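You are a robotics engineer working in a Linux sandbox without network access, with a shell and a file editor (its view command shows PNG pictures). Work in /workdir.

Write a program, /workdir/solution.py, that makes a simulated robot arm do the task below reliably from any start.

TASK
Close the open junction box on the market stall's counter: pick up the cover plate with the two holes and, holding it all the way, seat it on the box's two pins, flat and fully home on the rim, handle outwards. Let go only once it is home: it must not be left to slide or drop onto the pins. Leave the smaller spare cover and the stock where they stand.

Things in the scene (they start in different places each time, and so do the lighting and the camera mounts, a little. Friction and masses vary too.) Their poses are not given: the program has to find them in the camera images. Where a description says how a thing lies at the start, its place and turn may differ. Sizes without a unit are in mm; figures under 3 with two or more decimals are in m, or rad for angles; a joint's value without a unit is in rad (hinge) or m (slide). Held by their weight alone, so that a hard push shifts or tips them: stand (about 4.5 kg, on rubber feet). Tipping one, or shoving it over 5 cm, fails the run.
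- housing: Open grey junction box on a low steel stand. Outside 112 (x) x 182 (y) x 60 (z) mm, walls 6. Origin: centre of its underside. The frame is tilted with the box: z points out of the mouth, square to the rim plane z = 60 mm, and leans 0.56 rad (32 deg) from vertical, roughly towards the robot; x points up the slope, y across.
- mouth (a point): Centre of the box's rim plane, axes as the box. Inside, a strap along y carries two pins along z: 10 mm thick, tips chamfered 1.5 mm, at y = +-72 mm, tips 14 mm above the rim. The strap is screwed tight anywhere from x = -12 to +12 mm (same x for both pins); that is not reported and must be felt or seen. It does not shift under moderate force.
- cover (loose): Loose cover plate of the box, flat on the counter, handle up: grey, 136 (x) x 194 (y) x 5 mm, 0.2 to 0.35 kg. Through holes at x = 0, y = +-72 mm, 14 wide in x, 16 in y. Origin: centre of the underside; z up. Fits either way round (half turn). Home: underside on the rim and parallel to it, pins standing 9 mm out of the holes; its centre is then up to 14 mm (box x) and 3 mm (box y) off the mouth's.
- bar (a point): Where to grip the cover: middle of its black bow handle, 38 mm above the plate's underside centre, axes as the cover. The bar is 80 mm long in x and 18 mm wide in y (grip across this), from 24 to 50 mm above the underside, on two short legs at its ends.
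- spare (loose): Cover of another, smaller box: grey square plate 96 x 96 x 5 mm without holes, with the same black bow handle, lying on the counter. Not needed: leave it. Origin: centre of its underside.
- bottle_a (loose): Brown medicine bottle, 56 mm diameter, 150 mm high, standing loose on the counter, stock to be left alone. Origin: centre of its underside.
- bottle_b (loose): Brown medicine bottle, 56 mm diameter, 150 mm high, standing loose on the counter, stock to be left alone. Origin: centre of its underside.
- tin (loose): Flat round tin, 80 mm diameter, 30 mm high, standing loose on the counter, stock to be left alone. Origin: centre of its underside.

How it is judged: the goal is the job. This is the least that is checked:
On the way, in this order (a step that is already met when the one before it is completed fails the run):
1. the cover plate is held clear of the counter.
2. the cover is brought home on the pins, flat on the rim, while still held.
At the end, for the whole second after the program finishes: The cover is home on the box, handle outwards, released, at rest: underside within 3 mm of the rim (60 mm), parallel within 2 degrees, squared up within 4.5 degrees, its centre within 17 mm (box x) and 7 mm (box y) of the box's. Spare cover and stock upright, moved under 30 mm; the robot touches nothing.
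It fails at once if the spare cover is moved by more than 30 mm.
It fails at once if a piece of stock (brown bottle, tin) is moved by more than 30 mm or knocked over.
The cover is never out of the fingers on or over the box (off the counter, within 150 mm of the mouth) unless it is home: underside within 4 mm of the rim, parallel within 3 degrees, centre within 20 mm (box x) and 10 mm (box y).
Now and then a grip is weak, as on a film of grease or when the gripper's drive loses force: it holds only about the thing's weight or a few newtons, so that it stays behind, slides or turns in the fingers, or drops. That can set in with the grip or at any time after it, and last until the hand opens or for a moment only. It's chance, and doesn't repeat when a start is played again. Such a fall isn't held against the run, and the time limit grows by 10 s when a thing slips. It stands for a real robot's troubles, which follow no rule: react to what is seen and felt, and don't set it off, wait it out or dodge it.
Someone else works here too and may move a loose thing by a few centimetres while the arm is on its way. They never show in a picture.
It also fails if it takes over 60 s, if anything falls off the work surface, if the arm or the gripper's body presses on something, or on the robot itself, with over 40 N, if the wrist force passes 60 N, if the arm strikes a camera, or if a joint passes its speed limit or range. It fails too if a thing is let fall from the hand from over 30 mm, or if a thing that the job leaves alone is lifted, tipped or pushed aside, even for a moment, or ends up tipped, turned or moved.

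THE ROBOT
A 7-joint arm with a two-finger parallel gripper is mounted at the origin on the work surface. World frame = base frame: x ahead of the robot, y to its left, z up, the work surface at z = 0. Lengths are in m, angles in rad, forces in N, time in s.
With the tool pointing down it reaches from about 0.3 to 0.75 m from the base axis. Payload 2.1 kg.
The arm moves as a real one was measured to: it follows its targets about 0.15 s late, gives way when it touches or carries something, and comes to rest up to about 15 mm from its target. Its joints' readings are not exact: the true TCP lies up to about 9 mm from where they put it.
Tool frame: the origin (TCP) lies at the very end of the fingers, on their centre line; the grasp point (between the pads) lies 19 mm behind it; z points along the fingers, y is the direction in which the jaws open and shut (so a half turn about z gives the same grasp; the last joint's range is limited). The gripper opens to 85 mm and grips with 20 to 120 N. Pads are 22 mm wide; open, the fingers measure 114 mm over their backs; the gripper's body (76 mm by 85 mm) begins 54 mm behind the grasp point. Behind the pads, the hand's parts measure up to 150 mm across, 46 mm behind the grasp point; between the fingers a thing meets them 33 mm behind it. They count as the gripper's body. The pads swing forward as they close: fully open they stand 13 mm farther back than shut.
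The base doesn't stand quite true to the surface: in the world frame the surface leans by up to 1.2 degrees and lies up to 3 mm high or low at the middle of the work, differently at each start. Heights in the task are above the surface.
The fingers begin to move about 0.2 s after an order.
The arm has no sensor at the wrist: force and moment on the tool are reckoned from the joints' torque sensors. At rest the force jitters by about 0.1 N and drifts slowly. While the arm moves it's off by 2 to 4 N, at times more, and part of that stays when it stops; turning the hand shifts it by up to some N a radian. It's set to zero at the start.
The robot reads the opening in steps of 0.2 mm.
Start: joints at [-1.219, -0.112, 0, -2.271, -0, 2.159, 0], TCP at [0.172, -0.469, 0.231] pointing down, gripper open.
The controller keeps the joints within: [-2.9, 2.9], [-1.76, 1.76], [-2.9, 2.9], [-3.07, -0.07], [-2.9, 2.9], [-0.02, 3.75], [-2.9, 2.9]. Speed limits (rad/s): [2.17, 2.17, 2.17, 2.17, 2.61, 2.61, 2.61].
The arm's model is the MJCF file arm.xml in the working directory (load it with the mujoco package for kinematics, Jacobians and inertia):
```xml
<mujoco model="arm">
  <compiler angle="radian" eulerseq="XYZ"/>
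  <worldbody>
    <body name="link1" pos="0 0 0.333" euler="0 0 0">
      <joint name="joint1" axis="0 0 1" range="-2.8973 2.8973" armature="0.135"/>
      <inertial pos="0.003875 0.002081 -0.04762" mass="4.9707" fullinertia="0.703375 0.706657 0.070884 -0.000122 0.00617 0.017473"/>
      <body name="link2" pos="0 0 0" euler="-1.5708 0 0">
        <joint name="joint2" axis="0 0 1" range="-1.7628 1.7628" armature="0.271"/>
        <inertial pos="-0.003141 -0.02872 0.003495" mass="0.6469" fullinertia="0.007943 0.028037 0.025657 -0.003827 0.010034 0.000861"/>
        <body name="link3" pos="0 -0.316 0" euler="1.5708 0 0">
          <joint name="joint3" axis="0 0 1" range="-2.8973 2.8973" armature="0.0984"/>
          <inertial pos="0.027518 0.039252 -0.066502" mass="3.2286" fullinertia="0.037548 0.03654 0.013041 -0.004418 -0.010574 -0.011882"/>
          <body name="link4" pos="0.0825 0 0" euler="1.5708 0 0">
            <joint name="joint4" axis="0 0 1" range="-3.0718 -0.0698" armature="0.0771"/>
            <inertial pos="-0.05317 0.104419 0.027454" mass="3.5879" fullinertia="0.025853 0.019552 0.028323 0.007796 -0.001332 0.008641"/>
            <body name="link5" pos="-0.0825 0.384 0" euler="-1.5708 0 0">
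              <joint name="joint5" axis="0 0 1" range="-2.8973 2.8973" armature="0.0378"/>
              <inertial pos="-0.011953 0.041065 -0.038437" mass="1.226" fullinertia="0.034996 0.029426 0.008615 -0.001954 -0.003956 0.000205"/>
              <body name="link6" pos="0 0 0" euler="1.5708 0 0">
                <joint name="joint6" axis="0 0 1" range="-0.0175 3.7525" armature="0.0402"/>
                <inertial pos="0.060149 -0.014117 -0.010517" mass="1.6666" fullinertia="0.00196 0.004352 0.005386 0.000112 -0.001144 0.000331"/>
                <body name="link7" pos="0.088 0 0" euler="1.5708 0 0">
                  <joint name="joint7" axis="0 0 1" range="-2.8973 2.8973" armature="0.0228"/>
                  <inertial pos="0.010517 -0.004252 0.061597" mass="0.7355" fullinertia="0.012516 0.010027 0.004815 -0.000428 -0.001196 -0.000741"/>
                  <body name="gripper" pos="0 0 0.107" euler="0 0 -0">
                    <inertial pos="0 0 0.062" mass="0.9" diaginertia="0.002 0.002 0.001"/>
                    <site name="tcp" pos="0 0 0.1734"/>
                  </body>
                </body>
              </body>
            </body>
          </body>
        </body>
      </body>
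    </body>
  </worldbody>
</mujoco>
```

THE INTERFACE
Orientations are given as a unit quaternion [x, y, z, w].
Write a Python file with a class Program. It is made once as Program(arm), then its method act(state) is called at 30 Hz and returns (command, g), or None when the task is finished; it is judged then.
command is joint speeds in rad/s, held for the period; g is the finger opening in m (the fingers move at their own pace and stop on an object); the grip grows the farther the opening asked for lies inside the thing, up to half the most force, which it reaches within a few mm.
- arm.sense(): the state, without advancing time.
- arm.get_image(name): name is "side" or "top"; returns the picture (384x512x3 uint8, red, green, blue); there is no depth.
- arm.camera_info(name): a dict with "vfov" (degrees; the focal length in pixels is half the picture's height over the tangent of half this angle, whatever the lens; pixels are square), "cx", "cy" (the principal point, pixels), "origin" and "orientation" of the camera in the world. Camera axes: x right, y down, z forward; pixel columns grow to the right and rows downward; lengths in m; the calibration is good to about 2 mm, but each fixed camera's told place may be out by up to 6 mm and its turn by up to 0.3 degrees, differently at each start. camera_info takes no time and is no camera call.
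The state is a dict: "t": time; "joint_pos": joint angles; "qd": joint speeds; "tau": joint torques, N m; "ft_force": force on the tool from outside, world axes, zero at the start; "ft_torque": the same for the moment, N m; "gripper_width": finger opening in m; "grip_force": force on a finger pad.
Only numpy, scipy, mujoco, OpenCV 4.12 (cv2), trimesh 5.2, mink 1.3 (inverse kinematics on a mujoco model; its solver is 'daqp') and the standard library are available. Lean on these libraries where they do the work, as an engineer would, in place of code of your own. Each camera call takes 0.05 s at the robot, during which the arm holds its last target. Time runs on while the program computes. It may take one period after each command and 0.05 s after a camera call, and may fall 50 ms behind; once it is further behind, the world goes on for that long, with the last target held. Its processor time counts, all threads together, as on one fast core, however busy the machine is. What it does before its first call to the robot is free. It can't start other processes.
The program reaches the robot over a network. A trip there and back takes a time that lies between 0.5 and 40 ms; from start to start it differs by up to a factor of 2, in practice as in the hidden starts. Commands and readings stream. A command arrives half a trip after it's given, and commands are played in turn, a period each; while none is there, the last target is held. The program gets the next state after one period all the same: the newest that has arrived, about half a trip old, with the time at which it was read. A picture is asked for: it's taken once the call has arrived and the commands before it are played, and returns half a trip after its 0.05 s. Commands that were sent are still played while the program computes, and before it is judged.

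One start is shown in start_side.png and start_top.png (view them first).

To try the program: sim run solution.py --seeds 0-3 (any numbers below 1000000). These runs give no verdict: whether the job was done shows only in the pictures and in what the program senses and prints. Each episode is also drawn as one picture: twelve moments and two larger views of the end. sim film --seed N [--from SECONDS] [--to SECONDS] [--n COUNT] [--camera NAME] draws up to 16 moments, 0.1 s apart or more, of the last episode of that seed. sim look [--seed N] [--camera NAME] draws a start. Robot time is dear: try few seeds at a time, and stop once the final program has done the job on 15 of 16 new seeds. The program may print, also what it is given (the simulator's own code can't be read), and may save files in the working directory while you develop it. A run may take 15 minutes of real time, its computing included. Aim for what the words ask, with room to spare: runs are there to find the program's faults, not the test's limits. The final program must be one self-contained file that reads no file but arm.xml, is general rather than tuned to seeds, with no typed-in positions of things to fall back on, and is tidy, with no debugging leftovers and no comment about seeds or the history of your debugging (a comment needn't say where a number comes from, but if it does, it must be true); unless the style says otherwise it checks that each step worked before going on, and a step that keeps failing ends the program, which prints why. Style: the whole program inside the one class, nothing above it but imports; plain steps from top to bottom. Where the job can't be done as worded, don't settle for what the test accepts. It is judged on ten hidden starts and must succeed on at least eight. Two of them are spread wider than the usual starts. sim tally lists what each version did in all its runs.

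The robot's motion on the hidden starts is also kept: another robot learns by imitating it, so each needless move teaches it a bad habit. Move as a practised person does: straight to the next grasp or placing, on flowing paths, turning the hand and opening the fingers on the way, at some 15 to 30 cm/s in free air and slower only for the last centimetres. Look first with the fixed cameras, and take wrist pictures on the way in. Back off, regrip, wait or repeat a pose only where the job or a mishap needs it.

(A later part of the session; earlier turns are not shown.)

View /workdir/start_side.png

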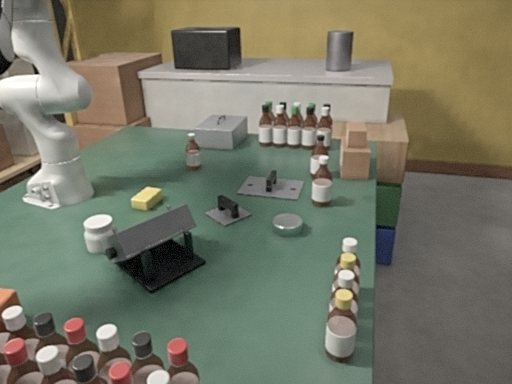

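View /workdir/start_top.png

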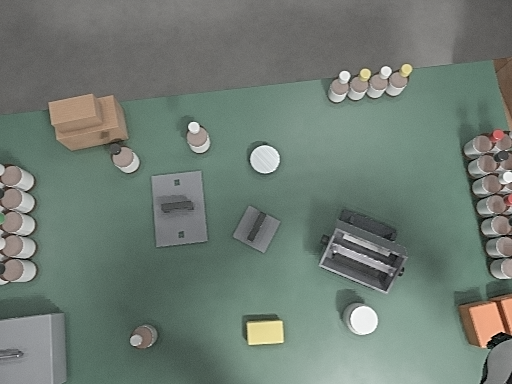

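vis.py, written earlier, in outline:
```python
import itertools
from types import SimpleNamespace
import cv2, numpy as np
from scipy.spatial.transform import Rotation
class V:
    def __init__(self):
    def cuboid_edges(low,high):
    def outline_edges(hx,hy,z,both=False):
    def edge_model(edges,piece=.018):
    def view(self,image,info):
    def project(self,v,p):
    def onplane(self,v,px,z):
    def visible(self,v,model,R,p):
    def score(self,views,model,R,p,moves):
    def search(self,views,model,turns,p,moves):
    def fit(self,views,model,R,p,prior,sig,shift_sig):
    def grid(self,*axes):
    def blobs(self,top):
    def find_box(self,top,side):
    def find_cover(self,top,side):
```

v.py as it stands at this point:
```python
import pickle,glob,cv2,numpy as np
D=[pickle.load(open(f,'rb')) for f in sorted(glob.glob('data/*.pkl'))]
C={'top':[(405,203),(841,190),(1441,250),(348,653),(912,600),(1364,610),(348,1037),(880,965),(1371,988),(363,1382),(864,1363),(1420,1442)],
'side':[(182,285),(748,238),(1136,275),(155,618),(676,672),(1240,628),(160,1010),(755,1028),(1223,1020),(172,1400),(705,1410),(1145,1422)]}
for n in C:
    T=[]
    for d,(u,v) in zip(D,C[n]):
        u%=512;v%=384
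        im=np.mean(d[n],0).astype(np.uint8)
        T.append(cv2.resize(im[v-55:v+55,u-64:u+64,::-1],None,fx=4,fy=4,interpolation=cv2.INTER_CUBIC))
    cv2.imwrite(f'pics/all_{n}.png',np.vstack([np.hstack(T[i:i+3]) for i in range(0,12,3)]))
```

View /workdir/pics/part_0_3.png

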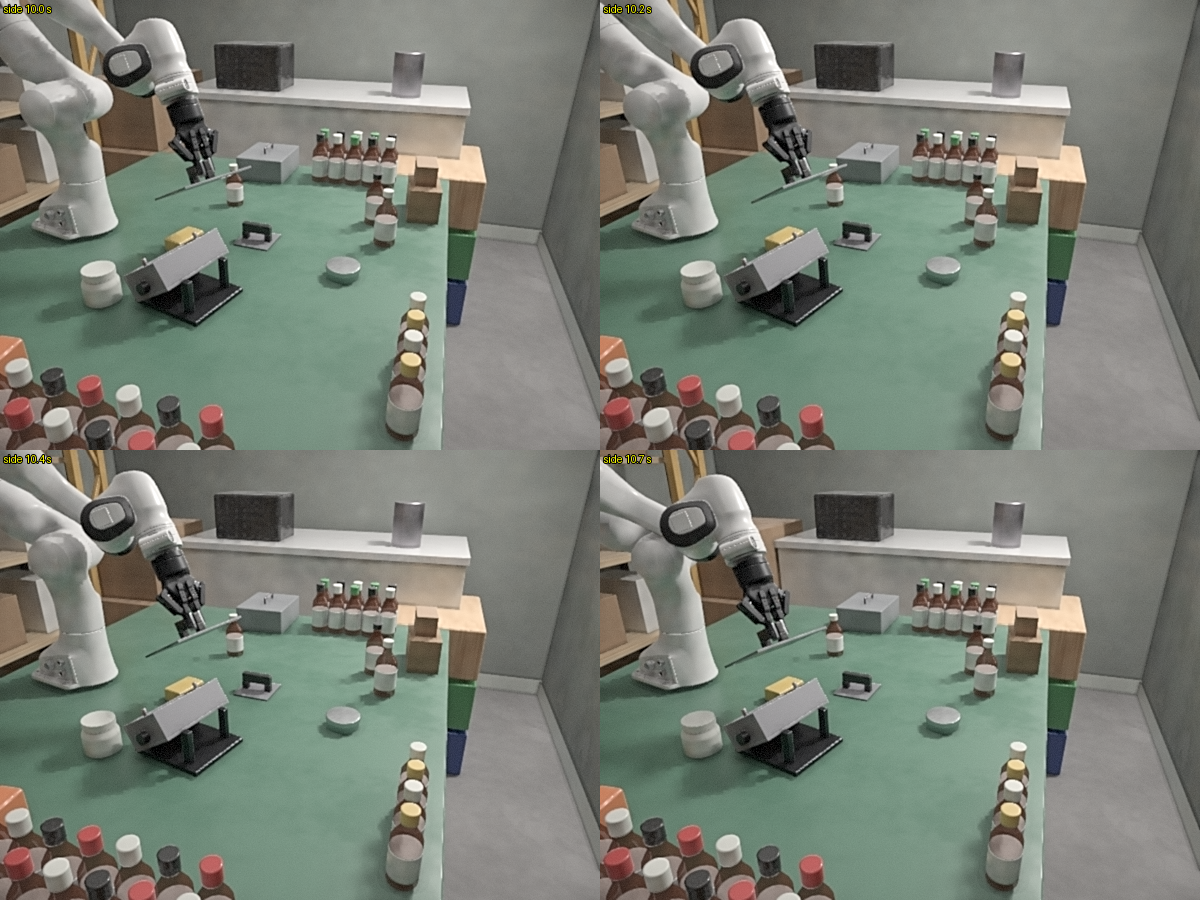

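```bash
cd /workdir; cat > ident.py <<'E'
import mujoco,numpy as np,pickle,glob
from scipy.optimize import least_squares
from vis import *
np.set_printoptions(precision=2,suppress=True,linewidth=200)
m=mujoco.MjModel.from_xml_path('arm.xml');m.opt.gravity[:]=0;m.opt.timestep=1/240;m.opt.integrator=3;d=mujoco.MjData(m)
log,shots,box,cov,pin=pickle.load(open(sorted(glob.glob('logs/*'))[0],'rb'))
L=[l for l in log if l['t']<15.9];t=np.array([l['t'] for l in L]);Q=np.array([l['joint_pos'] for l in L]);C=np.array([l['qc'] for l in L])
tt=np.arange(0,t[-1],1/240);J=np.zeros((6,7))
ts=t.copy();ts[0]=t[1]-1/30
for i in range(1,len(t)-1): ts[i]=t[i+1]-1/30
kt=np.c_[ts,ts+1/30-1e-6].ravel();kq=np.stack([np.vstack([Q[:1],C[:-1]]),C],1).reshape(-1,7)
def sim(x):
    mujoco.mj_resetData(m,d);d.qpos[:]=Q[0];m.dof_frictionloss[:]=abs(x[:7]);m.dof_solref[:]=[.009,1];m.dof_solimp[:,:2]=.99
    m.dof_damping[:]=np.array([4,6,5,5,3,2,1])*x[10]
    U=np.array([np.interp(tt-x[7],kt,c) for c in kq.T]).T;out=[]
    for u,s in zip(U,tt):
        mujoco.mj_step1(m,d);mujoco.mj_jacSite(m,d,J[:3],J[3:],0)
        K=J.T@(np.array([750,750,750,15,15,15])[:,None]*J)*x[8]+np.diag([40,30,50,25,35,25,10])*x[9]
        d.qfrc_applied[:]=K@(u-d.qpos)-J.T@(np.array([37,37,37,2,2,2])*x[11]*(J@d.qvel))+d.qfrc_bias-(J[2]*x[12] if s>8.1 else 0)
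        mujoco.mj_step2(m,d);out.append(d.qpos.copy())
    return np.array([np.interp(t,tt,c) for c in np.array(out).T]).T
s=least_squares(lambda x:(sim(x)-Q).ravel(),[1,1,1,1,.5,.5,.3,.03,1,1,1,.7,2.5],diff_step=1e-2,max_nfev=25)
print(s.x,s.fun.reshape(-1,7).std(0)*1e3,(C-Q).std(0)*1e3);np.save('ident.npy',s.x)
S=V()
top,side=[S.view(x['im'],x['info']) for x in shots[:2]];S.find_box(top,side);c=side.centre
def fk(q):
    d.qpos[:]=q;mujoco.mj_kinematics(m,d);return d.site_xmat[0].reshape(3,3).copy(),d.site_xpos[0].copy()
for tau in (.05,.025,0):
  print(tau)
  for i in range(14,26,2):
    vs=[]
    for x in shots[i:i+2]:
        v=S.view(x['im'],x['info']);a,b=x['a'],x['b']
        if x['name']=='side':v.centre=c
        R,p=fk(b['joint_pos']+(a['joint_pos']-b['joint_pos'])*tau/(b['t']-a['t']))
        v.R=R.T@v.R;v.origin=R.T@(v.origin-p);vs.append(v)
    sp=np.arange(-.021,.022,.003)
    sc,R,p=S.search(vs,S.cover_edges,[np.diag([1,-1,-1.])],np.array([0,0,.022]),S.grid(sp,sp,sp))
    R,p,sh,sd,ql=S.fit(vs,S.cover_edges,R,p,(R,p),[.01]*3+[.02]*3,.2)
    print('  %.2f'%b['t'],p*1e3,Rotation.from_matrix(R@np.diag([1,-1,-1.])).as_rotvec()*1e3,round(sc,2))
E
time python ident.py
```

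```text
[1.82 1.23 0.54 1.23 1.61 1.67 0.65 0.1  1.   1.59 1.2  1.04 5.35] [4.   3.15 5.04 5.   3.45 3.95 2.63] [ 79.14  90.88  17.06  89.09  47.19  56.8  115.9 ]
  box cands [0.1  0.12 0.12 0.18 0.24 0.3  0.7 ]
  box [0.7  0.64 0.65] [ 0.57 -0.38  0.1 ] [-0.6  -0.57  0.01] rel yaw -0.01 r 0.68 [-3.1  1.1] [0.4 0.6 1.9 3.4 3.2 2.9]
0.05
  10.48 [-4.93 -3.66 15.48] [  0.48 -17.02   7.73] 0.46
  11.32 [-8.18 -5.04 15.75] [-8.6  -0.99 -0.  ] 0.48
  11.72 [-9.46 -5.57 16.19] [-10.59   4.66   6.92] 0.43
  13.25 [-9.62 -4.6  18.36] [-2.08 -9.8   1.52] 0.44
  13.38 [-9.34 -4.66 18.34] [ -2.49 -10.15   0.57] 0.45
  14.64 [-9.34 -5.14 16.44] [-6.88  8.19  2.96] 0.44
0.025
  10.48 [ -3.79 -11.13  17.77] [ -6.15  20.58 -15.08] 0.45
  11.32 [-11.51 -10.75  13.27] [ -5.58  -2.05 -10.59] 0.47
  11.72 [-12.03  -9.76  13.33] [-10.31   5.35   6.23] 0.42
  13.25 [-9.56 -4.63 18.59] [-2.07 -9.63  1.55] 0.45
  13.38 [-9.07 -4.63 18.49] [ -2.47 -10.05   0.96] 0.46
  14.64 [-9.42 -5.21 16.48] [-6.81  8.36  3.16] 0.44
0
  10.48 [ -2.13 -17.85  16.37] [ -9.09   9.12 -32.37] 0.43
  11.32 [-14.95 -16.43  10.76] [ -2.67  -3.75 -21.52] 0.46
  11.72 [-14.59 -13.92  10.5 ] [-9.64  6.05  6.24] 0.41
  13.25 [-9.49 -4.65 18.82] [-2.03 -9.42  1.64] 0.45
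  13.38 [-8.81 -4.58 18.64] [-2.4  -9.93  1.77] 0.46
  14.64 [-9.52 -5.22 16.5 ] [-6.92  8.06  3.11] 0.44

real	0m15.547s
user	0m18.185s
sys	0m0.112s
```

```bash
cd /workdir; cat > solution.py <<'E'
import itertools
from collections import deque
from types import SimpleNamespace

import cv2
import mink
import mujoco
import numpy as np
from scipy.spatial.transform import Rotation


class Program:
    """Seats the cover plate on the junction box's pins.

    Box and cover are found by fitting their edges to both pictures. The held
    cover is measured again just above the box, so that the errors of cameras
    and arm cancel, and is then lowered under force control.

    Poses are 4x4 matrices. The steps are generators: they set self.aim (tool
    pose) and self.opening, and yield once per control period.
    """

    class Mishap(Exception):
        """A step did not work."""

    # Things (m, rad).
    BOX_HALF = (0.056, 0.091)
    BOX_DEPTH = 0.060
    BOX_WALL = 0.006
    BOX_LEAN = 0.56
    MOUTH_HEIGHT = 0.095        # roughly; the pictures settle it
    PIN_Y = 0.072
    PIN_HEIGHT = 0.014
    STRAP_WIDTH = 0.020
    STRAP_DEPTH = 0.008
    PLATE_HALF = (0.068, 0.097)
    PLATE_THICKNESS = 0.005
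    HOLE_HALF = (0.007, 0.008)
    BAR_CORNERS = ((-0.040, -0.009, 0.024), (0.040, 0.009, 0.050))

    # Robot (m, rad, s).
    PERIOD = 1 / 30
    LAG = 0.19                  # from a command to its showing in the readings
    EXPOSURE_AGE = 0.05
    PAD_SETBACK = 0.019
    ELBOW_LIMIT = -2.93         # bent farther, the forearm nears the shoulder
    WRIST_REACH = (0.28, 0.66)  # comfortable distances from shoulder to wrist
    JOINT_SPEED = 1.8

    # Manner of working (m, s, N).
    TRAVEL_HEIGHT = 0.22
    TRAVEL_SPEED = 0.28
    GRIP_HEIGHT = 0.041
    HOVER = 0.034
    PRESS = 10.0
    OPEN = 0.080
    ATTEMPTS = 4
    GOOD_MATCH = 0.33
    UP = np.array([0.0, 0.0, 1.0])

    def __init__(self, arm):
        self.arm = arm
        cv2.setNumThreads(1)
        self.model = mujoco.MjModel.from_xml_path("arm.xml")
        self.model.joint("joint4").range[0] = self.ELBOW_LIMIT
        self.data = mujoco.MjData(self.model)
        self.target = mink.Configuration(self.model)
        self.tool_task = mink.FrameTask("tcp", "site", 1.0, 0.3, lm_damping=1e-3)
        self.posture_task = mink.PostureTask(self.model, [0, 0, 0.01, 0, 0.005, 0, 0])
        self.posture_task.set_target(np.zeros(7))
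        self.limits = [mink.ConfigurationLimit(self.model, gain=0.3)]
        self.box_edges, self.cover_edges = self.edge_models()

        self.side_shift = np.zeros(2)   # pixels that make the side camera agree with the top one
        self.aims = deque(maxlen=5)
        self.history = deque(maxlen=15)
        self.trim = np.zeros(6)         # added to the aim against friction and load
        self.trim_axes = np.eye(6)
        self.opening = self.OPEN
        self.holding = False
        self.aim = None
        self.steps = self.job()

    def act(self, state):
        self.state = state
        self.tool = self.tool_pose(state["joint_pos"])
        if self.aim is None:
            self.aim = self.start = self.tool
            self.target.update(state["joint_pos"])
        try:
            next(self.steps)
        except StopIteration:
            return None
        except self.Mishap as reason:
            print(f"Stopped: {reason}.")
            return None
        return self.joint_speeds(), self.opening

    # ------------------------------------------------------------ the job

    def job(self):
        views = self.look()
        self.find_box(*views)
        self.find_pins(views[0])
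        self.find_cover(views)
        for attempts_left in reversed(range(self.ATTEMPTS)):
            try:
                yield from self.grasp()
                yield from self.carry()
                yield from self.seat()
                yield from self.release()
                print("The cover is home.")
                return
            except self.Mishap as reason:
                print(f"Mishap at {self.state['t']:.1f} s: {reason}.")
                yield from self.put_back()
                if not attempts_left:
                    raise
                yield from self.find_cover_again()

    def grasp(self):
        """Reach for the bar, checking on the way that it is still there, and grip it."""
        self.opening = self.OPEN
        grip = self.choose_grip()
        route = self.plan(self.cover @ grip, self.cover[:3, 2])
        for distance in (0.28, 0.11):
            if route.left > distance + 0.05:
                yield from self.follow(route, until=distance)
                self.track_cover(self.look())
                route.goal = self.cover @ grip
        yield from self.follow(route, until=0.05)
        yield from self.follow(route, force_limit=15.0)
        yield from self.wait(0.6, lambda: np.linalg.norm(self.error(self.aim, self.tool)[:3]) < 0.012)
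        self.opening = 0.0
        yield from self.wait(0.35)
        self.trim_axes = np.zeros((6, 6))
        yield from self.wait(1.0, lambda: self.state["grip_force"] > 35)
        self.trim_axes = np.eye(6)
        if self.state["grip_force"] < 35 or not 0.012 < self.state["gripper_width"] < 0.024:
            raise self.Mishap("no firm grip on the bar")
        self.held = np.linalg.inv(grip)
        self.holding = True

    def carry(self):
        """Bring the cover to just above the pins, measuring how it sits in the hand."""
        route = self.plan(self.tool_for(self.HOVER), self.way_out)
        yield from self.follow(route, until=0.12)
        self.measure_held(slack=0.036, turn=0.15)
        route.goal = self.tool_for(self.HOVER)
        yield from self.follow(route, until=0.008)
        self.measure_held(slack=0.008, turn=0.06)

    def seat(self):
        """Lower the cover over the pins and press it onto the rim."""
        for _ in range(3):
            yield from self.line_up()
            self.free_force = self.state["ft_force"]
            yield from self.press()
            if self.gap()[2] > self.PIN_HEIGHT / 2:
                yield from self.feel_for_holes()
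                yield from self.press()
            self.measure_held(slack=0.016, turn=0.15)
            if self.is_home(self.tool @ self.held):
                return
            yield from self.lift_off()
            self.measure_held(slack=0.008, turn=0.06)
        raise self.Mishap("the cover does not go home")

    def line_up(self):
        """Sink to just above the pin tips; go on when both holes are over them."""
        height = self.relative(self.aim @ self.held)[2]
        for _ in self.ticks(2.5):
            height = max(self.PIN_HEIGHT + 0.004, height - 0.04 * self.PERIOD)
            self.aim = self.tool_for(height)
            yield
            x, y, z, _, _, turn = self.gap()
            if (z < self.PIN_HEIGHT + 0.011 and abs(y) < 0.0012
                    and abs(x) + abs(turn) * self.PIN_Y < 0.0012):
                break
        self.setting = np.array([0.0, 0.0, height])

    def press(self):
        """Go down until the cover stands still under a firm push."""
        heights = deque(maxlen=5)
        entered = False
        self.trim_along_rim()
        for _ in self.ticks(3.0):
            x, y, z = self.gap()[:3]
            heights.append(z)
            if not entered and z < self.PIN_HEIGHT / 2:
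                # On the pins: let the holes' upper edges come to bear, as they will at rest.
                entered = True
                self.trim_axes = np.zeros((6, 6))
                self.setting[0] -= 0.002
            force = self.push(self.PRESS)
            yield
            still = len(heights) == heights.maxlen and np.ptp(heights) < 0.0004
            if (still and force > 0.8 * self.PRESS) or z < -0.006:
                return

    def feel_for_holes(self):
        """Slide on the pin tips in a widening spiral until the cover sinks."""
        for t in self.ticks(6.0):
            radius, phase = 0.002 + 0.0011 * t, 2 * np.pi * t / 1.7
            self.setting[:2] = radius * np.sin(phase), 0.7 * radius * np.cos(phase)
            self.push(0.7 * self.PRESS)
            yield
            if self.gap()[2] < self.PIN_HEIGHT - 0.005:
                self.setting[:2] = self.gap()[:2]
                return
        self.setting[:2] = 0.0

    def release(self):
        """Ease the push, open, withdraw and check the result."""
        self.cover = self.tool @ self.held
        self.setting[2] = self.gap()[2] - 0.001
        self.aim = self.tool_for(self.setting[2], self.setting[:2])
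        yield from self.wait(0.1)
        self.holding = False
        self.opening = 0.055
        yield from self.wait(1.0, lambda: self.state["gripper_width"] > 0.030)
        self.trim_axes = np.eye(6)
        yield from self.follow(self.plan(self.moved(self.aim, 0.08 * self.way_out)))
        yield from self.wait(0.25)
        match, cover = self.locate(self.look(), self.cover, 0.009, [0.0])
        if match < self.GOOD_MATCH or not self.is_home(cover):
            raise self.Mishap("the cover is not home after letting go")

    # ------------------------------------------------------------ mishaps

    def lift_off(self):
        """Draw the cover straight off the pins."""
        self.trim_axes = np.eye(6)
        rise = self.HOVER - self.relative(self.aim @ self.held)[2]
        if rise > 0.005:
            yield from self.follow(self.plan(self.moved(self.aim, rise * self.box[:3, 2])))
            yield from self.wait(0.3)

    def put_back(self):
        """Lay a cover that is still in the fingers back on the counter, and open."""
        try:
            if self.holding:
                if np.linalg.norm(self.gap()[:2]) < 0.1:
                    yield from self.lift_off()
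                route = self.plan(self.moved(self.resting_place, -0.006 * self.UP)
                                  @ np.linalg.inv(self.held), self.UP)
                yield from self.follow(route, until=0.04)
                yield from self.follow(route)
                yield from self.wait(0.3)
                self.cover = self.resting_place
        except self.Mishap as reason:
            print(f"Mishap at {self.state['t']:.1f} s: {reason}.")
        self.holding = False
        self.trim_axes = np.eye(6)
        self.opening = self.OPEN
        yield from self.wait(1.0, lambda: self.state["gripper_width"] > 0.04)
        rise = self.cover[2, 3] + 0.11 - self.aim[2, 3]
        if rise > 0.005:
            yield from self.follow(self.plan(self.moved(self.aim, rise * self.UP)))
        yield from self.wait(0.2)

    def find_cover_again(self):
        """Look where the cover was, then everywhere, then with the arm out of the way."""
        views = self.look()
        if self.track_cover(views):
            return
        try:
            self.find_cover(views, fallen=True)
        except self.Mishap:
            yield from self.follow(self.plan(self.start, self.UP))
            self.find_cover(self.look(), fallen=True)

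    # ------------------------------------------------------------ geometry of the job

    def choose_grip(self):
        """The tool's pose on the cover: least turning that keeps the wrist within reach.

        For a box near the base the hand is pitched along the bar, so that it
        leans less than the box does.
        """
        options = []
        for half_turn, pitch in itertools.product((0, np.pi), np.linspace(0, self.BOX_LEAN, 9)):
            hand = (self.pose([0, 0, self.GRIP_HEIGHT], "YX", [pitch, np.pi])
                    @ self.pose([0, 0, self.PAD_SETBACK]))
            cover = self.cover @ self.pose([0, 0, 0], "Z", [half_turn])
            pick = cover @ hand
            place = self.moved(self.home @ hand, self.HOVER * self.box[:3, 2])
            strain = sum(self.wrist_strain(tool) for tool in (pick, self.moved(pick, 0.18 * self.UP), place))
            turn = abs(np.angle(complex(*pick[:2, 0]) / complex(*pick[:2, 3])))
            options.append((100 * strain + turn + pitch + 100 * (turn > 2.6), cover, hand))
        _, self.cover, hand = min(options, key=lambda option: option[0])
        return hand

    def wrist_strain(self, tool):
        """How far the wrist would lie outside its comfortable reach."""
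        shoulder = self.model.body("link1").pos
        flange = self.model.body("gripper").pos[2] + self.model.site("tcp").pos[2]
        outward = np.cross(np.cross(self.UP, tool[:3, 3]), -tool[:3, 2])
        wrist = (tool[:3, 3] - flange * tool[:3, 2]
                 - self.model.body("link7").pos[0] * outward / np.linalg.norm(outward))
        reach = np.linalg.norm(wrist - shoulder)
        return abs(reach - np.clip(reach, *self.WRIST_REACH))

    def tool_for(self, height, offset=(0.0, 0.0)):
        """The tool pose that holds the cover at this height above its home."""
        return self.home @ self.pose([*offset, height]) @ np.linalg.inv(self.held)

    def relative(self, cover):
        """Offset and rotation vector of a cover from its home, in the box's axes."""
        return self.error(np.linalg.inv(self.home) @ cover, np.eye(4))

    def gap(self):
        return self.relative(self.tool @ self.held)

    def is_home(self, cover):
        gap = self.relative(cover)
        return np.hypot(*gap[:2]) < 0.008 and abs(gap[2]) < 0.003 and np.hypot(*gap[3:5]) < 0.035

    # ------------------------------------------------------------ moving

    def plan(self, goal, approach=None):
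        """A route with rounded corners: straight, or over the stock and in along `approach`."""
        start, end = self.aim[:3, 3], goal[:3, 3]
        corners, turn_from = [start], 0.0
        if approach is not None and np.linalg.norm((end - start)[:2]) < 0.07:
            corners.append(end + 0.05 * approach)
        elif approach is not None:
            if start[2] < self.TRAVEL_HEIGHT - 0.04:
                corners.append(np.append(start[:2], self.TRAVEL_HEIGHT))
                turn_from = max(0.0, 0.16 - start[2])
            corners.append(end + approach * max(0.05, self.TRAVEL_HEIGHT - end[2]) / approach[2])
        corners.append(end)
        line = [start]
        for i in range(1, len(corners) - 1):
            corner = corners[i]
            ends = [corner + (corners[j] - corner)
                    * min(0.65 if j in (0, len(corners) - 1) else 0.5,
                          0.13 / (np.linalg.norm(corners[j] - corner) + 1e-6)) for j in (i - 1, i + 1)]
            line += [(1 - u) ** 2 * ends[0] + 2 * u * (1 - u) * corner + u ** 2 * ends[1]
                     for u in np.linspace(0, 1, 12)]
        line = np.array(line + [end])
        along = np.append(0.0, np.cumsum(np.linalg.norm(np.diff(line, axis=0), axis=1)))
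        length = along[-1]
        turn = self.error(goal, self.aim)[3:]
        turn_over = max(length - turn_from - 0.08, 0.5 * length)
        return SimpleNamespace(
            start=self.aim, end=goal, goal=goal, line=line, along=along, left=length, speed=0.0,
            turn=turn, turn_from=turn_from, turn_over=turn_over, correction=np.zeros(6),
            top_speed=min(self.TRAVEL_SPEED, 0.9 * turn_over / (np.linalg.norm(turn) + 1e-6)))

    def follow(self, route, until=0.0, force_limit=np.inf):
        """Travel along a route until this much of it is left; changes of its goal are blended in."""
        free_force = self.state["ft_force"]
        while route.left > until:
            route.speed = min(route.top_speed, route.speed + 1.0 * self.PERIOD, 0.05 + 2.5 * route.left)
            step = min(route.left, route.speed * self.PERIOD)
            route.correction += ((self.error(route.goal, route.end) - route.correction)
                                 * min(1.0, 2.5 * step / route.left))
            route.left -= step
            done = route.along[-1] - route.left
            u = np.clip((done - route.turn_from) / route.turn_over, 0, 1)
            point = np.array([np.interp(done, route.along, axis) for axis in route.line.T])
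            on_route = self.moved(route.start, point - route.start[:3, 3], route.turn * u * u * (3 - 2 * u))
            self.aim = self.moved(on_route, route.correction[:3], route.correction[3:])
            yield
            self.check_hold()
            if (self.state["ft_force"] - free_force)[2] > force_limit:
                self.aim = self.tool
                raise self.Mishap("the fingers met something")

    def push(self, wanted):
        """One period of force control square to the rim; returns the force felt."""
        force = (self.state["ft_force"] - self.free_force) @ self.box[:3, 2]
        self.setting[2] -= 0.03 * self.PERIOD * np.clip((wanted - force) / self.PRESS, -1, 1)
        self.aim = self.tool_for(self.setting[2], self.setting[:2])
        return force

    def trim_along_rim(self):
        """Hold position only in the rim's plane; give way in height and tilt."""
        normal = np.outer(self.box[:3, 2], self.box[:3, 2])
        self.trim_axes = np.block([[np.eye(3) - normal, np.zeros((3, 3))], [np.zeros((3, 3)), normal]])

    def ticks(self, seconds):
        for t in np.arange(0, seconds, self.PERIOD):
            self.check_hold()
            yield t

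    def wait(self, seconds, done=lambda: False):
        for _ in self.ticks(seconds):
            if done():
                return
            yield

    def check_hold(self):
        if self.holding and self.state["gripper_width"] < 0.010:
            self.holding = False
            raise self.Mishap("the cover slipped out of the fingers")

    def joint_speeds(self):
        """Smooth the aim, trim away what the arm falls short of it, and solve for the joints."""
        self.aims.append(self.aim)
        smooth = np.mean([self.error(aim, self.aim) for aim in self.aims], axis=0)
        wanted = self.moved(self.aim, smooth[:3], smooth[3:])
        now = self.arm.sense()["t"]
        self.history.append((now, wanted))
        times, poses = zip(*self.history)
        behind = np.array([self.error(pose, self.tool) for pose in poses])
        error = np.array([np.interp(self.state["t"] - self.LAG, times, axis) for axis in behind.T])
        pace = np.linalg.norm((behind[-1] - error) * [1, 1, 1, 0.15, 0.15, 0.15]) / self.LAG
        self.trim += 3.5 / (1 + (pace / 0.12) ** 2) * self.PERIOD * self.trim_axes @ error
        self.trim = np.clip(self.trim, -np.repeat([0.025, 0.07], 3), np.repeat([0.025, 0.07], 3))
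        self.tool_task.set_target(mink.SE3.from_matrix(self.moved(wanted, self.trim[:3], self.trim[3:])))
        speeds = mink.solve_ik(self.target, [self.tool_task, self.posture_task], self.PERIOD,
                               "daqp", 1e-6, limits=self.limits)
        speeds /= max(1.0, np.abs(speeds).max() / self.JOINT_SPEED)
        self.target.integrate_inplace(speeds, self.PERIOD)
        return speeds

    def tool_pose(self, joints):
        self.data.qpos[:] = joints
        mujoco.mj_kinematics(self.model, self.data)
        tool = self.pose(self.data.site("tcp").xpos)
        tool[:3, :3] = self.data.site("tcp").xmat.reshape(3, 3)
        return tool

    # ------------------------------------------------------------ finding things

    def find_box(self, top, side):
        """Find the box's mouth, and line the side camera up with the top one there."""
        found = []
        for spot in self.spots(top, self.MOUTH_HEIGHT):
            facing = np.arctan2(spot[1], spot[0])
            poses = [self.pose(spot, "ZY", [facing + turn, -self.BOX_LEAN]) for turn in np.arange(-0.9, 0.91, 0.06)]
            found.append(self.search([top], self.box_edges, poses, self.grid(0.04, 0.04, 0)))
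        match, box = max(found, key=lambda item: item[0], default=(0.0, None))
        if match < self.GOOD_MATCH:
            raise self.Mishap("the box is not to be seen")
        sight = (top.camera[:3, 3] - box[:3, 3]) / (top.camera[2, 3] - box[2, 3])
        moves = self.grid(0.03, 0.016, 0, 0.002)[:, :2] @ [sight, side.camera[:3, 0]]
        _, from_side = self.search([side], self.box_edges, [box], moves)
        box = self.moved(box, sight * (from_side[2, 3] - box[2, 3]))
        rough = self.project(side, from_side[:3, 3]) - self.project(side, box[:3, 3])
        side.centre += rough
        self.box, fine = self.fit([top, side], self.box_edges, box, [0.01] * 3 + [0.015, 0.015, 0.1], 2.0)
        side.centre += fine
        self.side_shift = rough + fine
        self.way_out = (self.box[:3, 2] + self.UP) / np.linalg.norm(self.box[:3, 2] + self.UP)

    def find_pins(self, top):
        """The strap's place, from the bright pin tips and the strap's own two edges."""
        places = np.arange(-0.013, 0.0131, 0.00025)
        light = np.ascontiguousarray(top.tone[..., 0])

        def profile(image, x, ys, z):
            points = np.array([[(place + x, y, z) for y in ys] for place in places])
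            return self.sample(image, self.project(top, self.apply(self.box, points))).mean(axis=1)

        glints = cv2.GaussianBlur(light, (0, 0), 0.9) - cv2.GaussianBlur(light, (0, 0), 2.2)
        evidence = 2 * profile(glints, 0.0005, (-self.PIN_Y, self.PIN_Y), self.PIN_HEIGHT)
        length = np.linspace(-0.055, 0.055, 23)
        for edge in (-self.STRAP_WIDTH / 2, self.STRAP_WIDTH / 2):
            inside, outside = (profile(light, edge * k, length, -self.STRAP_DEPTH) for k in (0.8, 1.2))
            evidence += 0.25 * (inside - outside)
        self.home = self.box @ self.pose([places[evidence.argmax()], 0, 0])

    def find_cover(self, views, fallen=False):
        """Search the whole counter; a fallen cover may also lean on something or lie on the box."""
        turns = [self.pose([0, 0, 0], "Z", [turn]) for turn in np.arange(0, np.pi, 0.07)]
        found = [self.search(views[:1], self.cover_edges, [self.moved(turn, spot) for turn in turns],
                             self.grid(0.04, 0.04, 0)) for spot in self.spots(views[0], 0.0)]
        match, cover = max(found, key=lambda item: item[0], default=(0.0, None))
        if match < 0.45:
            raise self.Mishap("the cover is not to be seen lying handle up")
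        self.cover, _ = self.fit(views, self.cover_edges, cover, [0.01, 0.01, 0.005, 0.01, 0.01, 0.1], 2.0)
        self.resting_place = self.cover

    def track_cover(self, views):
        """Follow the lying cover if it has been shifted; says whether it was seen."""
        poses = [self.cover @ self.pose([0, 0, 0], "Z", [turn]) for turn in np.arange(-0.42, 0.43, 0.06)]
        match, cover = self.search(views, self.cover_edges, poses, self.grid(0.06, 0.06, 0))
        if match < self.GOOD_MATCH:
            return False
        self.cover, _ = self.fit(views, self.cover_edges, cover, [0.005, 0.005, 0.001, 0.002, 0.002, 0.05], 1.5)
        self.resting_place = self.cover
        return True

    def measure_held(self, slack, turn):
        """Measure the cover's pose in the hand; it must not have slid or turned by more than this."""
        views = self.look()
        for view in views:
            view.camera = np.linalg.inv(view.tool) @ view.camera
        before = self.held
        match, held = self.locate(views, before, slack, [0.0])
        if match < 0.45:
            match, held = max((match, held), self.locate(views, before, 0.036, np.arange(-0.7, 0.71, 0.07)),
                              key=lambda item: item[0])
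        if match < self.GOOD_MATCH:
            raise self.Mishap("the cover is not to be seen in the hand")
        self.held = held
        change = self.error(held, before)
        if np.abs(change[:3]).max() > slack or np.linalg.norm(change[3:]) > turn:
            raise self.Mishap("the cover has shifted in the fingers")

    def locate(self, views, near, slack, swings):
        """The cover near a known pose, perhaps swung about the axis of the grip: match and pose."""
        bar = self.pose([0, 0, self.GRIP_HEIGHT])
        poses = [near @ bar @ self.pose([0, 0, 0], "Y", [swing]) @ np.linalg.inv(bar) for swing in swings]
        moves = self.grid(slack, min(slack, 0.02), min(slack, 0.02)) @ near[:3, :3].T
        _, cover = self.search(views, self.cover_edges, poses, moves)
        cover, _ = self.fit(views, self.cover_edges, cover, [0.004] * 3 + [0.015, 0.03, 0.015], 0.2)
        return self.search(views, self.cover_edges, [cover], np.zeros((1, 3)))

    def spots(self, top, height):
        """Centres of the large patches within reach that are not of the counter's colour."""
        green = cv2.GaussianBlur(top.tone[..., 1], (0, 0), 1)
        rows, columns = green.shape
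        counter = np.median(green[rows // 4:, columns // 6:-columns // 6])
        other = cv2.morphologyEx((green < 0.4 * counter).astype(np.uint8), cv2.MORPH_CLOSE, np.ones((7, 7)))
        depth = cv2.GaussianBlur(cv2.distanceTransform(other, cv2.DIST_L2, 5), (0, 0), 3)
        peaks = ((depth == cv2.dilate(depth, np.ones((31, 31))))
                 & (depth * top.camera[2, 3] / top.focal > 0.04))
        spots = []
        for pixel in np.argwhere(peaks)[:, ::-1]:
            ray = top.camera[:3, :3] @ np.append((pixel - top.centre) / top.focal, 1.0)
            spot = top.camera[:3, 3] + ray * (height - top.camera[2, 3]) / ray[2]
            if 0.25 < np.hypot(*spot[:2]) < 0.8 and all(np.linalg.norm(spot - s) > 0.04 for s in spots):
                spots.append(spot)
        return spots

    # ------------------------------------------------------------ pictures and edges

    def look(self):
        """A picture from each camera, prepared for matching edges."""
        shots = []
        for name in ("top", "side"):
            before = self.arm.sense()
            image = self.arm.get_image(name)
            after = self.arm.sense()
            back = self.EXPOSURE_AGE / max(after["t"] - before["t"], self.EXPOSURE_AGE)
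            shots.append((name, image, after["joint_pos"] + back * (before["joint_pos"] - after["joint_pos"])))
        return [self.prepare(*shot) for shot in shots]

    def prepare(self, name, image, joints):
        """Camera model, brightness and greenness, edge directions, and what the arm hides."""
        info = self.arm.camera_info(name)
        view = SimpleNamespace(camera=self.pose(info["origin"]), tool=self.tool_pose(joints))
        view.camera[:3, :3] = Rotation.from_quat(info["orientation"]).as_matrix()
        view.focal = image.shape[0] / 2 / np.tan(np.radians(info["vfov"]) / 2)
        view.centre = np.array([info["cx"], info["cy"]]) + self.side_shift * (name == "side")
        view.tone = cv2.transform(20 * np.sqrt(image.astype(np.float32) + 8),
                                  np.float32([[0.3, 0.59, 0.11], [-1.2, 2.0, -0.8]]))
        view.clear = np.ones(image.shape[:2], np.float32)
        elbow, wrist, flange = (self.data.body(link).xpos for link in ("link4", "link5", "link7"))
        palm, tip = (self.apply(view.tool, [0, 0, -back]) for back in (0.09, 0.035))
        for a, b, radius in ((elbow, wrist, 0.085), (wrist, flange, 0.06), (flange, palm, 0.05), (palm, tip, 0.025)):
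            for point in np.linspace(a, b, 8):
                pixels = radius * view.focal / np.linalg.norm(point - view.camera[:3, 3])
                cv2.circle(view.clear, self.project(view, point).round().astype(int), round(pixels), 0, -1)
        dx, dy = (cv2.Sobel(view.tone, -1, *order, scale=1 / 8) for order in ((1, 0), (0, 1)))
        xx, yy, xy = (product[..., 0] + product[..., 1] for product in (dx * dx, dy * dy, dx * dy))
        weight = view.clear / (xx + yy + 25)
        view.grain = cv2.GaussianBlur(cv2.merge([(yy - xx) * weight, -2 * xy * weight]), (0, 0), 0.8)
        return view

    def edge_models(self):
        """Box (about its mouth) and cover as short pieces of edge: middle, half span, two face normals."""
        def cuboid(low, high):
            ends, axes = np.array([low, high], float), np.eye(3)
            for axis, a, b in itertools.product(range(3), (0, 1), (0, 1)):
                j, k = (axis + 1) % 3, (axis + 2) % 3
                edge = ends.copy()
                edge[:, j], edge[:, k] = ends[a, j], ends[b, k]
                yield *edge, axes[j] * (2 * a - 1), axes[k] * (2 * b - 1)

        def opening(half, y, z):
            corners = np.array([(1, 1, 0), (-1, 1, 0), (-1, -1, 0), (1, -1, 0)]) * (*half, 0) + (0, y, z)
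            return [(corners[i - 1], corners[i], self.UP, self.UP) for i in range(4)]

        def pieces(edges):
            counts = [round(np.linalg.norm(b - a) / 0.018) for a, b, _, _ in edges]
            return np.array([(a + (b - a) * (i + 0.5) / count, (b - a) / count / 2, first, second)
                             for (a, b, first, second), count in zip(edges, counts) for i in range(count)])

        box, plate = np.array(self.BOX_HALF), np.array(self.PLATE_HALF)
        return (pieces([*cuboid((*-box, -self.BOX_DEPTH), (*box, 0)), *opening(box - self.BOX_WALL, 0, 0)]),
                pieces([*cuboid((*-plate, 0), (*plate, self.PLATE_THICKNESS)), *cuboid(*self.BAR_CORNERS),
                        *opening(self.HOLE_HALF, -self.PIN_Y, self.PLATE_THICKNESS),
                        *opening(self.HOLE_HALF, self.PIN_Y, self.PLATE_THICKNESS)]))

    def facing_edges(self, view, edges, pose):
        """The pieces turned to the camera: their middles in space and in pixels, and half spans in pixels."""
        edges = edges @ pose[:3, :3].T
        points = edges[:, 0] + pose[:3, 3]
        facing = (np.einsum("nfk,nk->nf", edges[:, 2:], view.camera[:3, 3] - points) > 0).any(axis=1)
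        points = points[facing]
        pixels = self.project(view, points)
        return points, pixels, self.project(view, points + edges[facing, 1]) - pixels

    def search(self, views, edges, poses, moves):
        """The best of these poses under these moves: how well its edges match (up to 1), and the pose."""
        best = (-np.inf, None)
        for pose in poses:
            total, clear, count = np.zeros(len(moves)), 0.0, 0
            for view in views:
                _, pixels, spans = self.facing_edges(view, edges, pose)
                shifts = self.project(view, pose[:3, 3] + moves) - self.project(view, pose[:3, 3])
                doubled = 2 * np.arctan2(spans[:, 1], spans[:, 0])
                grain = self.sample(view.grain, np.float32(pixels) + np.float32(shifts)[:, None])
                total += grain.reshape(len(moves), -1) @ np.float32([np.cos(doubled), np.sin(doubled)]).T.ravel()
                clear += self.sample(view.clear, pixels[None]).sum()
                count += len(pixels)
            match = total.max() / max(clear, 0.5 * count)
            if match > best[0]:
                best = (match, self.moved(pose, moves[total.argmax()]))
        return best

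    def fit(self, views, edges, guess, spread, shift_spread):
        """Refine a pose, and a pixel shift of the side view, by robust least squares on the nearest edges."""
        pose, shift = guess, np.zeros(2)
        prior = 1 / np.append(spread, [shift_spread] * 2)
        for reach in (2.5, 1.5, 1.2, 1.0, 0.8, 0.8):
            rows, misses = [np.diag(prior)], [prior * np.append(self.error(guess, pose), -shift)]
            for shifted, view in enumerate(views):
                points, pixels, spans = self.facing_edges(view, edges, pose)
                across = spans[:, ::-1] * [1, -1] / np.linalg.norm(spans, axis=1, keepdims=True)
                miss, weight = self.nearest_edges(view, pixels + shifted * shift, spans, across, reach)
                seen = self.apply(np.linalg.inv(view.camera), points)
                slope = (np.c_[across, -(across * seen[:, :2]).sum(axis=1) / seen[:, 2]]
                         * view.focal / seen[:, 2:]) @ view.camera[:3, :3].T
                rows.append(weight[:, None] * np.c_[slope, np.cross(points - pose[:3, 3], slope), shifted * across])
                misses.append(weight * miss)
            step = np.linalg.lstsq(np.vstack(rows), np.concatenate(misses), rcond=None)[0]
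            pose, shift = self.moved(pose, step[:3], step[3:6]), shift + step[6:]
        return pose, shift

    def nearest_edges(self, view, pixels, spans, across, reach):
        """For each piece, the distance in pixels to the edge beside it, and the weight that deserves."""
        offsets = np.arange(-4, 4.01, 0.25)
        profile = np.mean([self.sample(view.tone, (pixels + u * spans)[:, None] + across[:, None] * offsets[:, None],
                                       cv2.INTER_CUBIC) for u in np.linspace(-0.8, 0.8, 5)], axis=0)
        contrast = np.linalg.norm(profile[:, 4:] - profile[:, :-4], axis=2)
        left, middle, right, offsets = contrast[:, :-2], contrast[:, 1:-1], contrast[:, 2:], offsets[3:-3]
        merit = middle * ((middle > left) & (middle >= right)) * np.exp(-0.5 * (offsets / reach) ** 2)
        best = np.arange(len(pixels)), merit.argmax(axis=1)
        between = 0.125 * (left - right)[best] / np.minimum((left - 2 * middle + right)[best], -1e-6)
        miss = offsets[best[1]] + np.clip(between, -0.125, 0.125)
        trust = np.clip(merit[best] / 12, 0, 1) * self.sample(view.clear, pixels[None])[0]
        return miss, 2 * trust / np.hypot(1, 2 * miss / reach)

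    def project(self, view, points):
        seen = (points - view.camera[:3, 3]) @ view.camera[:3, :3]
        return seen[..., :2] / seen[..., 2:] * view.focal + view.centre

    @staticmethod
    def sample(image, pixels, method=cv2.INTER_LINEAR):
        return cv2.remap(image, np.asarray(pixels, np.float32), None, method)

    @staticmethod
    def grid(x, y, z, step=0.004):
        axes = [step * np.arange(-round(half / step), round(half / step) + 1) for half in (x, y, z)]
        return np.stack(np.meshgrid(*axes), axis=-1).reshape(-1, 3)

    # ------------------------------------------------------------ poses

    @staticmethod
    def pose(place, axes="Z", angles=(0.0,)):
        pose = np.eye(4)
        pose[:3, :3], pose[:3, 3] = Rotation.from_euler(axes, angles).as_matrix(), place
        return pose

    @staticmethod
    def moved(pose, offset, turn=(0.0, 0.0, 0.0)):
        """The pose shifted, and turned about its own origin, in the outer frame's axes."""
        result = pose.copy()
        result[:3, :3] = cv2.Rodrigues(np.array(turn, float))[0] @ pose[:3, :3]
        result[:3, 3] += offset
        return result

    @staticmethod
    def error(wanted, actual):
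        """The offset and turn that move `actual` to `wanted`."""
        turn = Rotation.from_matrix(wanted[:3, :3] @ actual[:3, :3].T).as_rotvec()
        return np.append(wanted[:3, 3] - actual[:3, 3], turn)

    @staticmethod
    def apply(pose, points):
        return points @ pose[:3, :3].T + pose[:3, 3]
E
cat > off.py <<'E'
# offline: perception on saved starts, servo on the identified arm model
import pickle,glob,time,numpy as np,mujoco,sys
from solution import Program
np.set_printoptions(precision=1,suppress=True,linewidth=200)
class Arm:
    def __init__(s,d): s.d=d; s.st=d['st']
    def sense(s): return s.st
    def get_image(s,n): return s.d[n][0]
    def camera_info(s,n): return s.d[n+'_info']
D=[pickle.load(open(f,'rb')) for f in sorted(glob.glob('data/*.pkl'))]
if __name__=='__main__':
  for d in D:
    P=Program(Arm(d));t=time.time();v=P.look();t1=time.time();P.find_box(*v);P.find_pins(v[0]);t2=time.time();P.find_cover(v);t3=time.time();P.track_cover(v);t4=time.time()
    g=P.choose_grip()
    print(P.box[:3,3]*1e3,'pin %.1f'%(-P.relative(P.box)[0]*1e3),P.cover[:3,3]*1e3,'pitch %.2f'%np.arcsin(-g[2,0]),np.diff([t,t1,t2,t3,t4])*1e3,[round(P.search(w,P.cover_edges,[P.cover],np.zeros((1,3)))[0],2) for w in (v[:1],v[1:])])
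E
python off.py
cat > sur.py <<'E'
from off import *
x=np.load('ident.npy')
def run(d,P=Program,show=False):
    m=mujoco.MjModel.from_xml_path('arm.xml');m.opt.gravity[:]=0;m.opt.timestep=1/240;m.opt.integrator=3;D=mujoco.MjData(m)
    m.dof_frictionloss[:]=abs(x[:7]);m.dof_solref[:]=[.009,1];m.dof_solimp[:,:2]=.99;m.dof_damping[:]=np.array([4,6,5,5,3,2,1])*x[10]
    a=Arm(d);p=P(a);D.qpos[:]=d['st']['joint_pos'];U=[D.qpos.copy()]*24;J=np.zeros((6,7));marks=[];Q=[]
    p.track_cover=lambda v:True;p.measure_held=lambda **k:None
    def job():
        v=p.look();p.find_box(*v);p.find_pins(v[0]);p.find_cover(v)
        yield from p.grasp();marks.append(D.time);marks.append(np.linalg.norm(p.error(p.aim,p.tool)[:3])*1e3)
        yield from p.carry();t=D.time
        yield from p.line_up();marks.append(D.time-t)
        p.free_force=p.state['ft_force']
        for _ in p.press():
            if p.gap()[2]<.014: marks.extend(p.gap()[[0,1,3,4,5]]*1e3);return
            yield
    p.steps=job();w=.08;G=[.08]*6;cpu=0
    while 1:
        w=max(.0174,w+np.clip(G[-6]-w,-.005,.005))
        a.st=dict(t=D.time,joint_pos=D.qpos.copy(),ft_force=np.zeros(3),gripper_width=w,grip_force=60*(w<.018))
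        t=time.time();r=p.act(a.st);cpu=time.time()-t
        if r is None:break
        G.append(r[1]);Q.append(np.r_[D.qpos[[3,4,6]],abs(r[0]).max(),cpu*1e3])
        if show and p.holding:print('%.2f'%D.time,p.gap()*1e3,p.trim*1e3)
        for k in range(8):
            U.append(U[-1]+r[0]/240);mujoco.mj_step1(m,D);mujoco.mj_jacSite(m,D,J[:3],J[3:],0)
            K=J.T@(np.array([750,750,750,15,15,15])[:,None]*J)*x[8]+np.diag([40,30,50,25,35,25,10])*x[9]
            D.qfrc_applied[:]=K@(U[-24]-D.qpos)-J.T@(np.array([37,37,37,2,2,2])*x[11]*(J@D.qvel))+D.qfrc_bias-(J[2]*3 if p.holding else 0)
            mujoco.mj_step2(m,D)
    Q=np.array(Q);return np.r_[marks,Q[:,0].min()*10,abs(Q[:,1:4]).max(0),np.median(Q[:,4])]
if __name__=='__main__':
    for d in D: print(run(d))
E
python sur.py
```

```text
[ 570.6 -378.5   97.7] pin 10.5 [310.5 622.8   1.3] pitch -0.00 [ 13.1 190.8 267.9  48.8] [np.float64(0.46), np.float64(0.29)]
[ 595.1 -186.    89.7] pin 2.0 [523.8 352.7  -2.4] pitch -0.00 [  9.8 132.9 165.1  47. ] [np.float64(0.72), np.float64(0.57)]
[ 409.8 -389.8   91.7] pin 3.0 [466.1 327.3   3. ] pitch -0.00 [  8.5 126.6 183.2  46.2] [np.float64(0.72), np.float64(0.49)]
[ 381.5 -212.7   88.3] pin 7.5 [527.6 346.7  -4.2] pitch 0.42 [  7.5 129.7 179.5  47.9] [np.float64(0.72), np.float64(0.46)]
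[ 486.2 -354.4   90.6] pin -3.3 [547.   45.1  -2.4] pitch -0.00 [  7.6 133.1 173.2  46.1] [np.float64(0.66), np.float64(0.46)]
[298.7 558.9 113.1] pin 9.0 [488.8 425.   -4.6] pitch -0.00 [  7.3 139.1 135.1  51.8] [np.float64(0.73), np.float64(0.39)]
[296.1 554.1 113.5] pin 12.8 [503.8 122.1   3.5] pitch -0.00 [  9.6 135.7 167.3  46.6] [np.float64(0.72), np.float64(0.55)]
[ 622.2 -265.5   93.3] pin -10.8 [450.4 317.1   0.9] pitch -0.00 [  9.8 190.  206.6  49.9] [np.float64(0.69), np.float64(0.56)]
[ 529.2 -244.8   98.6] pin 6.0 [546.1 -12.7  -0.1] pitch -0.00 [ 11.6 109.6 137.   44.8] [np.float64(0.69), np.float64(0.31)]
[ 488.9 -264.9  101.1] pin 13.0 [652.  140.6  -1. ] pitch -0.00 [ 11.2 125.8 164.   43.7] [np.float64(0.75), np.float64(0.46)]
[ 538.5 -255.9   96.3] pin -5.5 [504.  323.    2.6] pitch -0.00 [ 11.7 150.  205.9  43.4] [np.float64(0.71), np.float64(0.54)]
[ 364.4 -342.    96.6] pin -6.5 [575.3 122.7  -2.7] pitch 0.21 [ 10.3 127.2 165.   45.2] [np.float64(0.73), np.float64(0.56)]
[  5.6   2.1   0.7   0.1  -0.3   1.1  -0.4   1.8 -29.4   0.6   0.8   1.8   1. ]
[  4.9   4.5   0.7   0.1   0.1  -0.   -1.4   0.7 -27.3   1.1   1.3   1.5   1. ]
[  4.7   3.3   0.8  -0.1   0.2   1.9  -3.5  -0.5 -29.3   1.4   1.5   1.8   1.1]
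[  4.9   3.3   0.9   0.4   0.2   6.6  -1.3   1.9 -28.4   0.5   1.1   1.1   1.1]
[  3.9   1.7   1.5  -2.2   1.3   2.5  -4.3   0.8 -27.2   1.5   1.6   1.8   1.2]
[  5.1   4.2   0.6   0.8   0.2  -1.5   0.1   2.6 -28.    1.    1.5   1.8   1. ]
[  4.1   2.1   0.7   0.2   0.    0.2  -2.3   0.5 -26.4   1.    1.4   1.6   1. ]
[  4.6   3.4   0.7   0.1  -0.1   0.    0.2   1.5 -28.    0.3   0.4   1.    1. ]
[  3.8   1.5   1.2  -1.4   1.9  -8.2   4.7   4.4 -26.5   1.2   1.4   1.8   1.1]
[  4.4   4.3   1.5  -1.4   1.8  -3.2  -2.7 -18.8 -27.2   1.4   1.6   1.8   1.1]
[  4.7   4.    0.8   4.2   0.6  -2.4   2.9 -15.7 -27.4   0.9   0.8   1.8   1. ]
[  4.2   3.1   0.7   0.2   0.1   1.8  -0.9  -1.7 -28.5   0.3   1.2   1.3   1.1]
```

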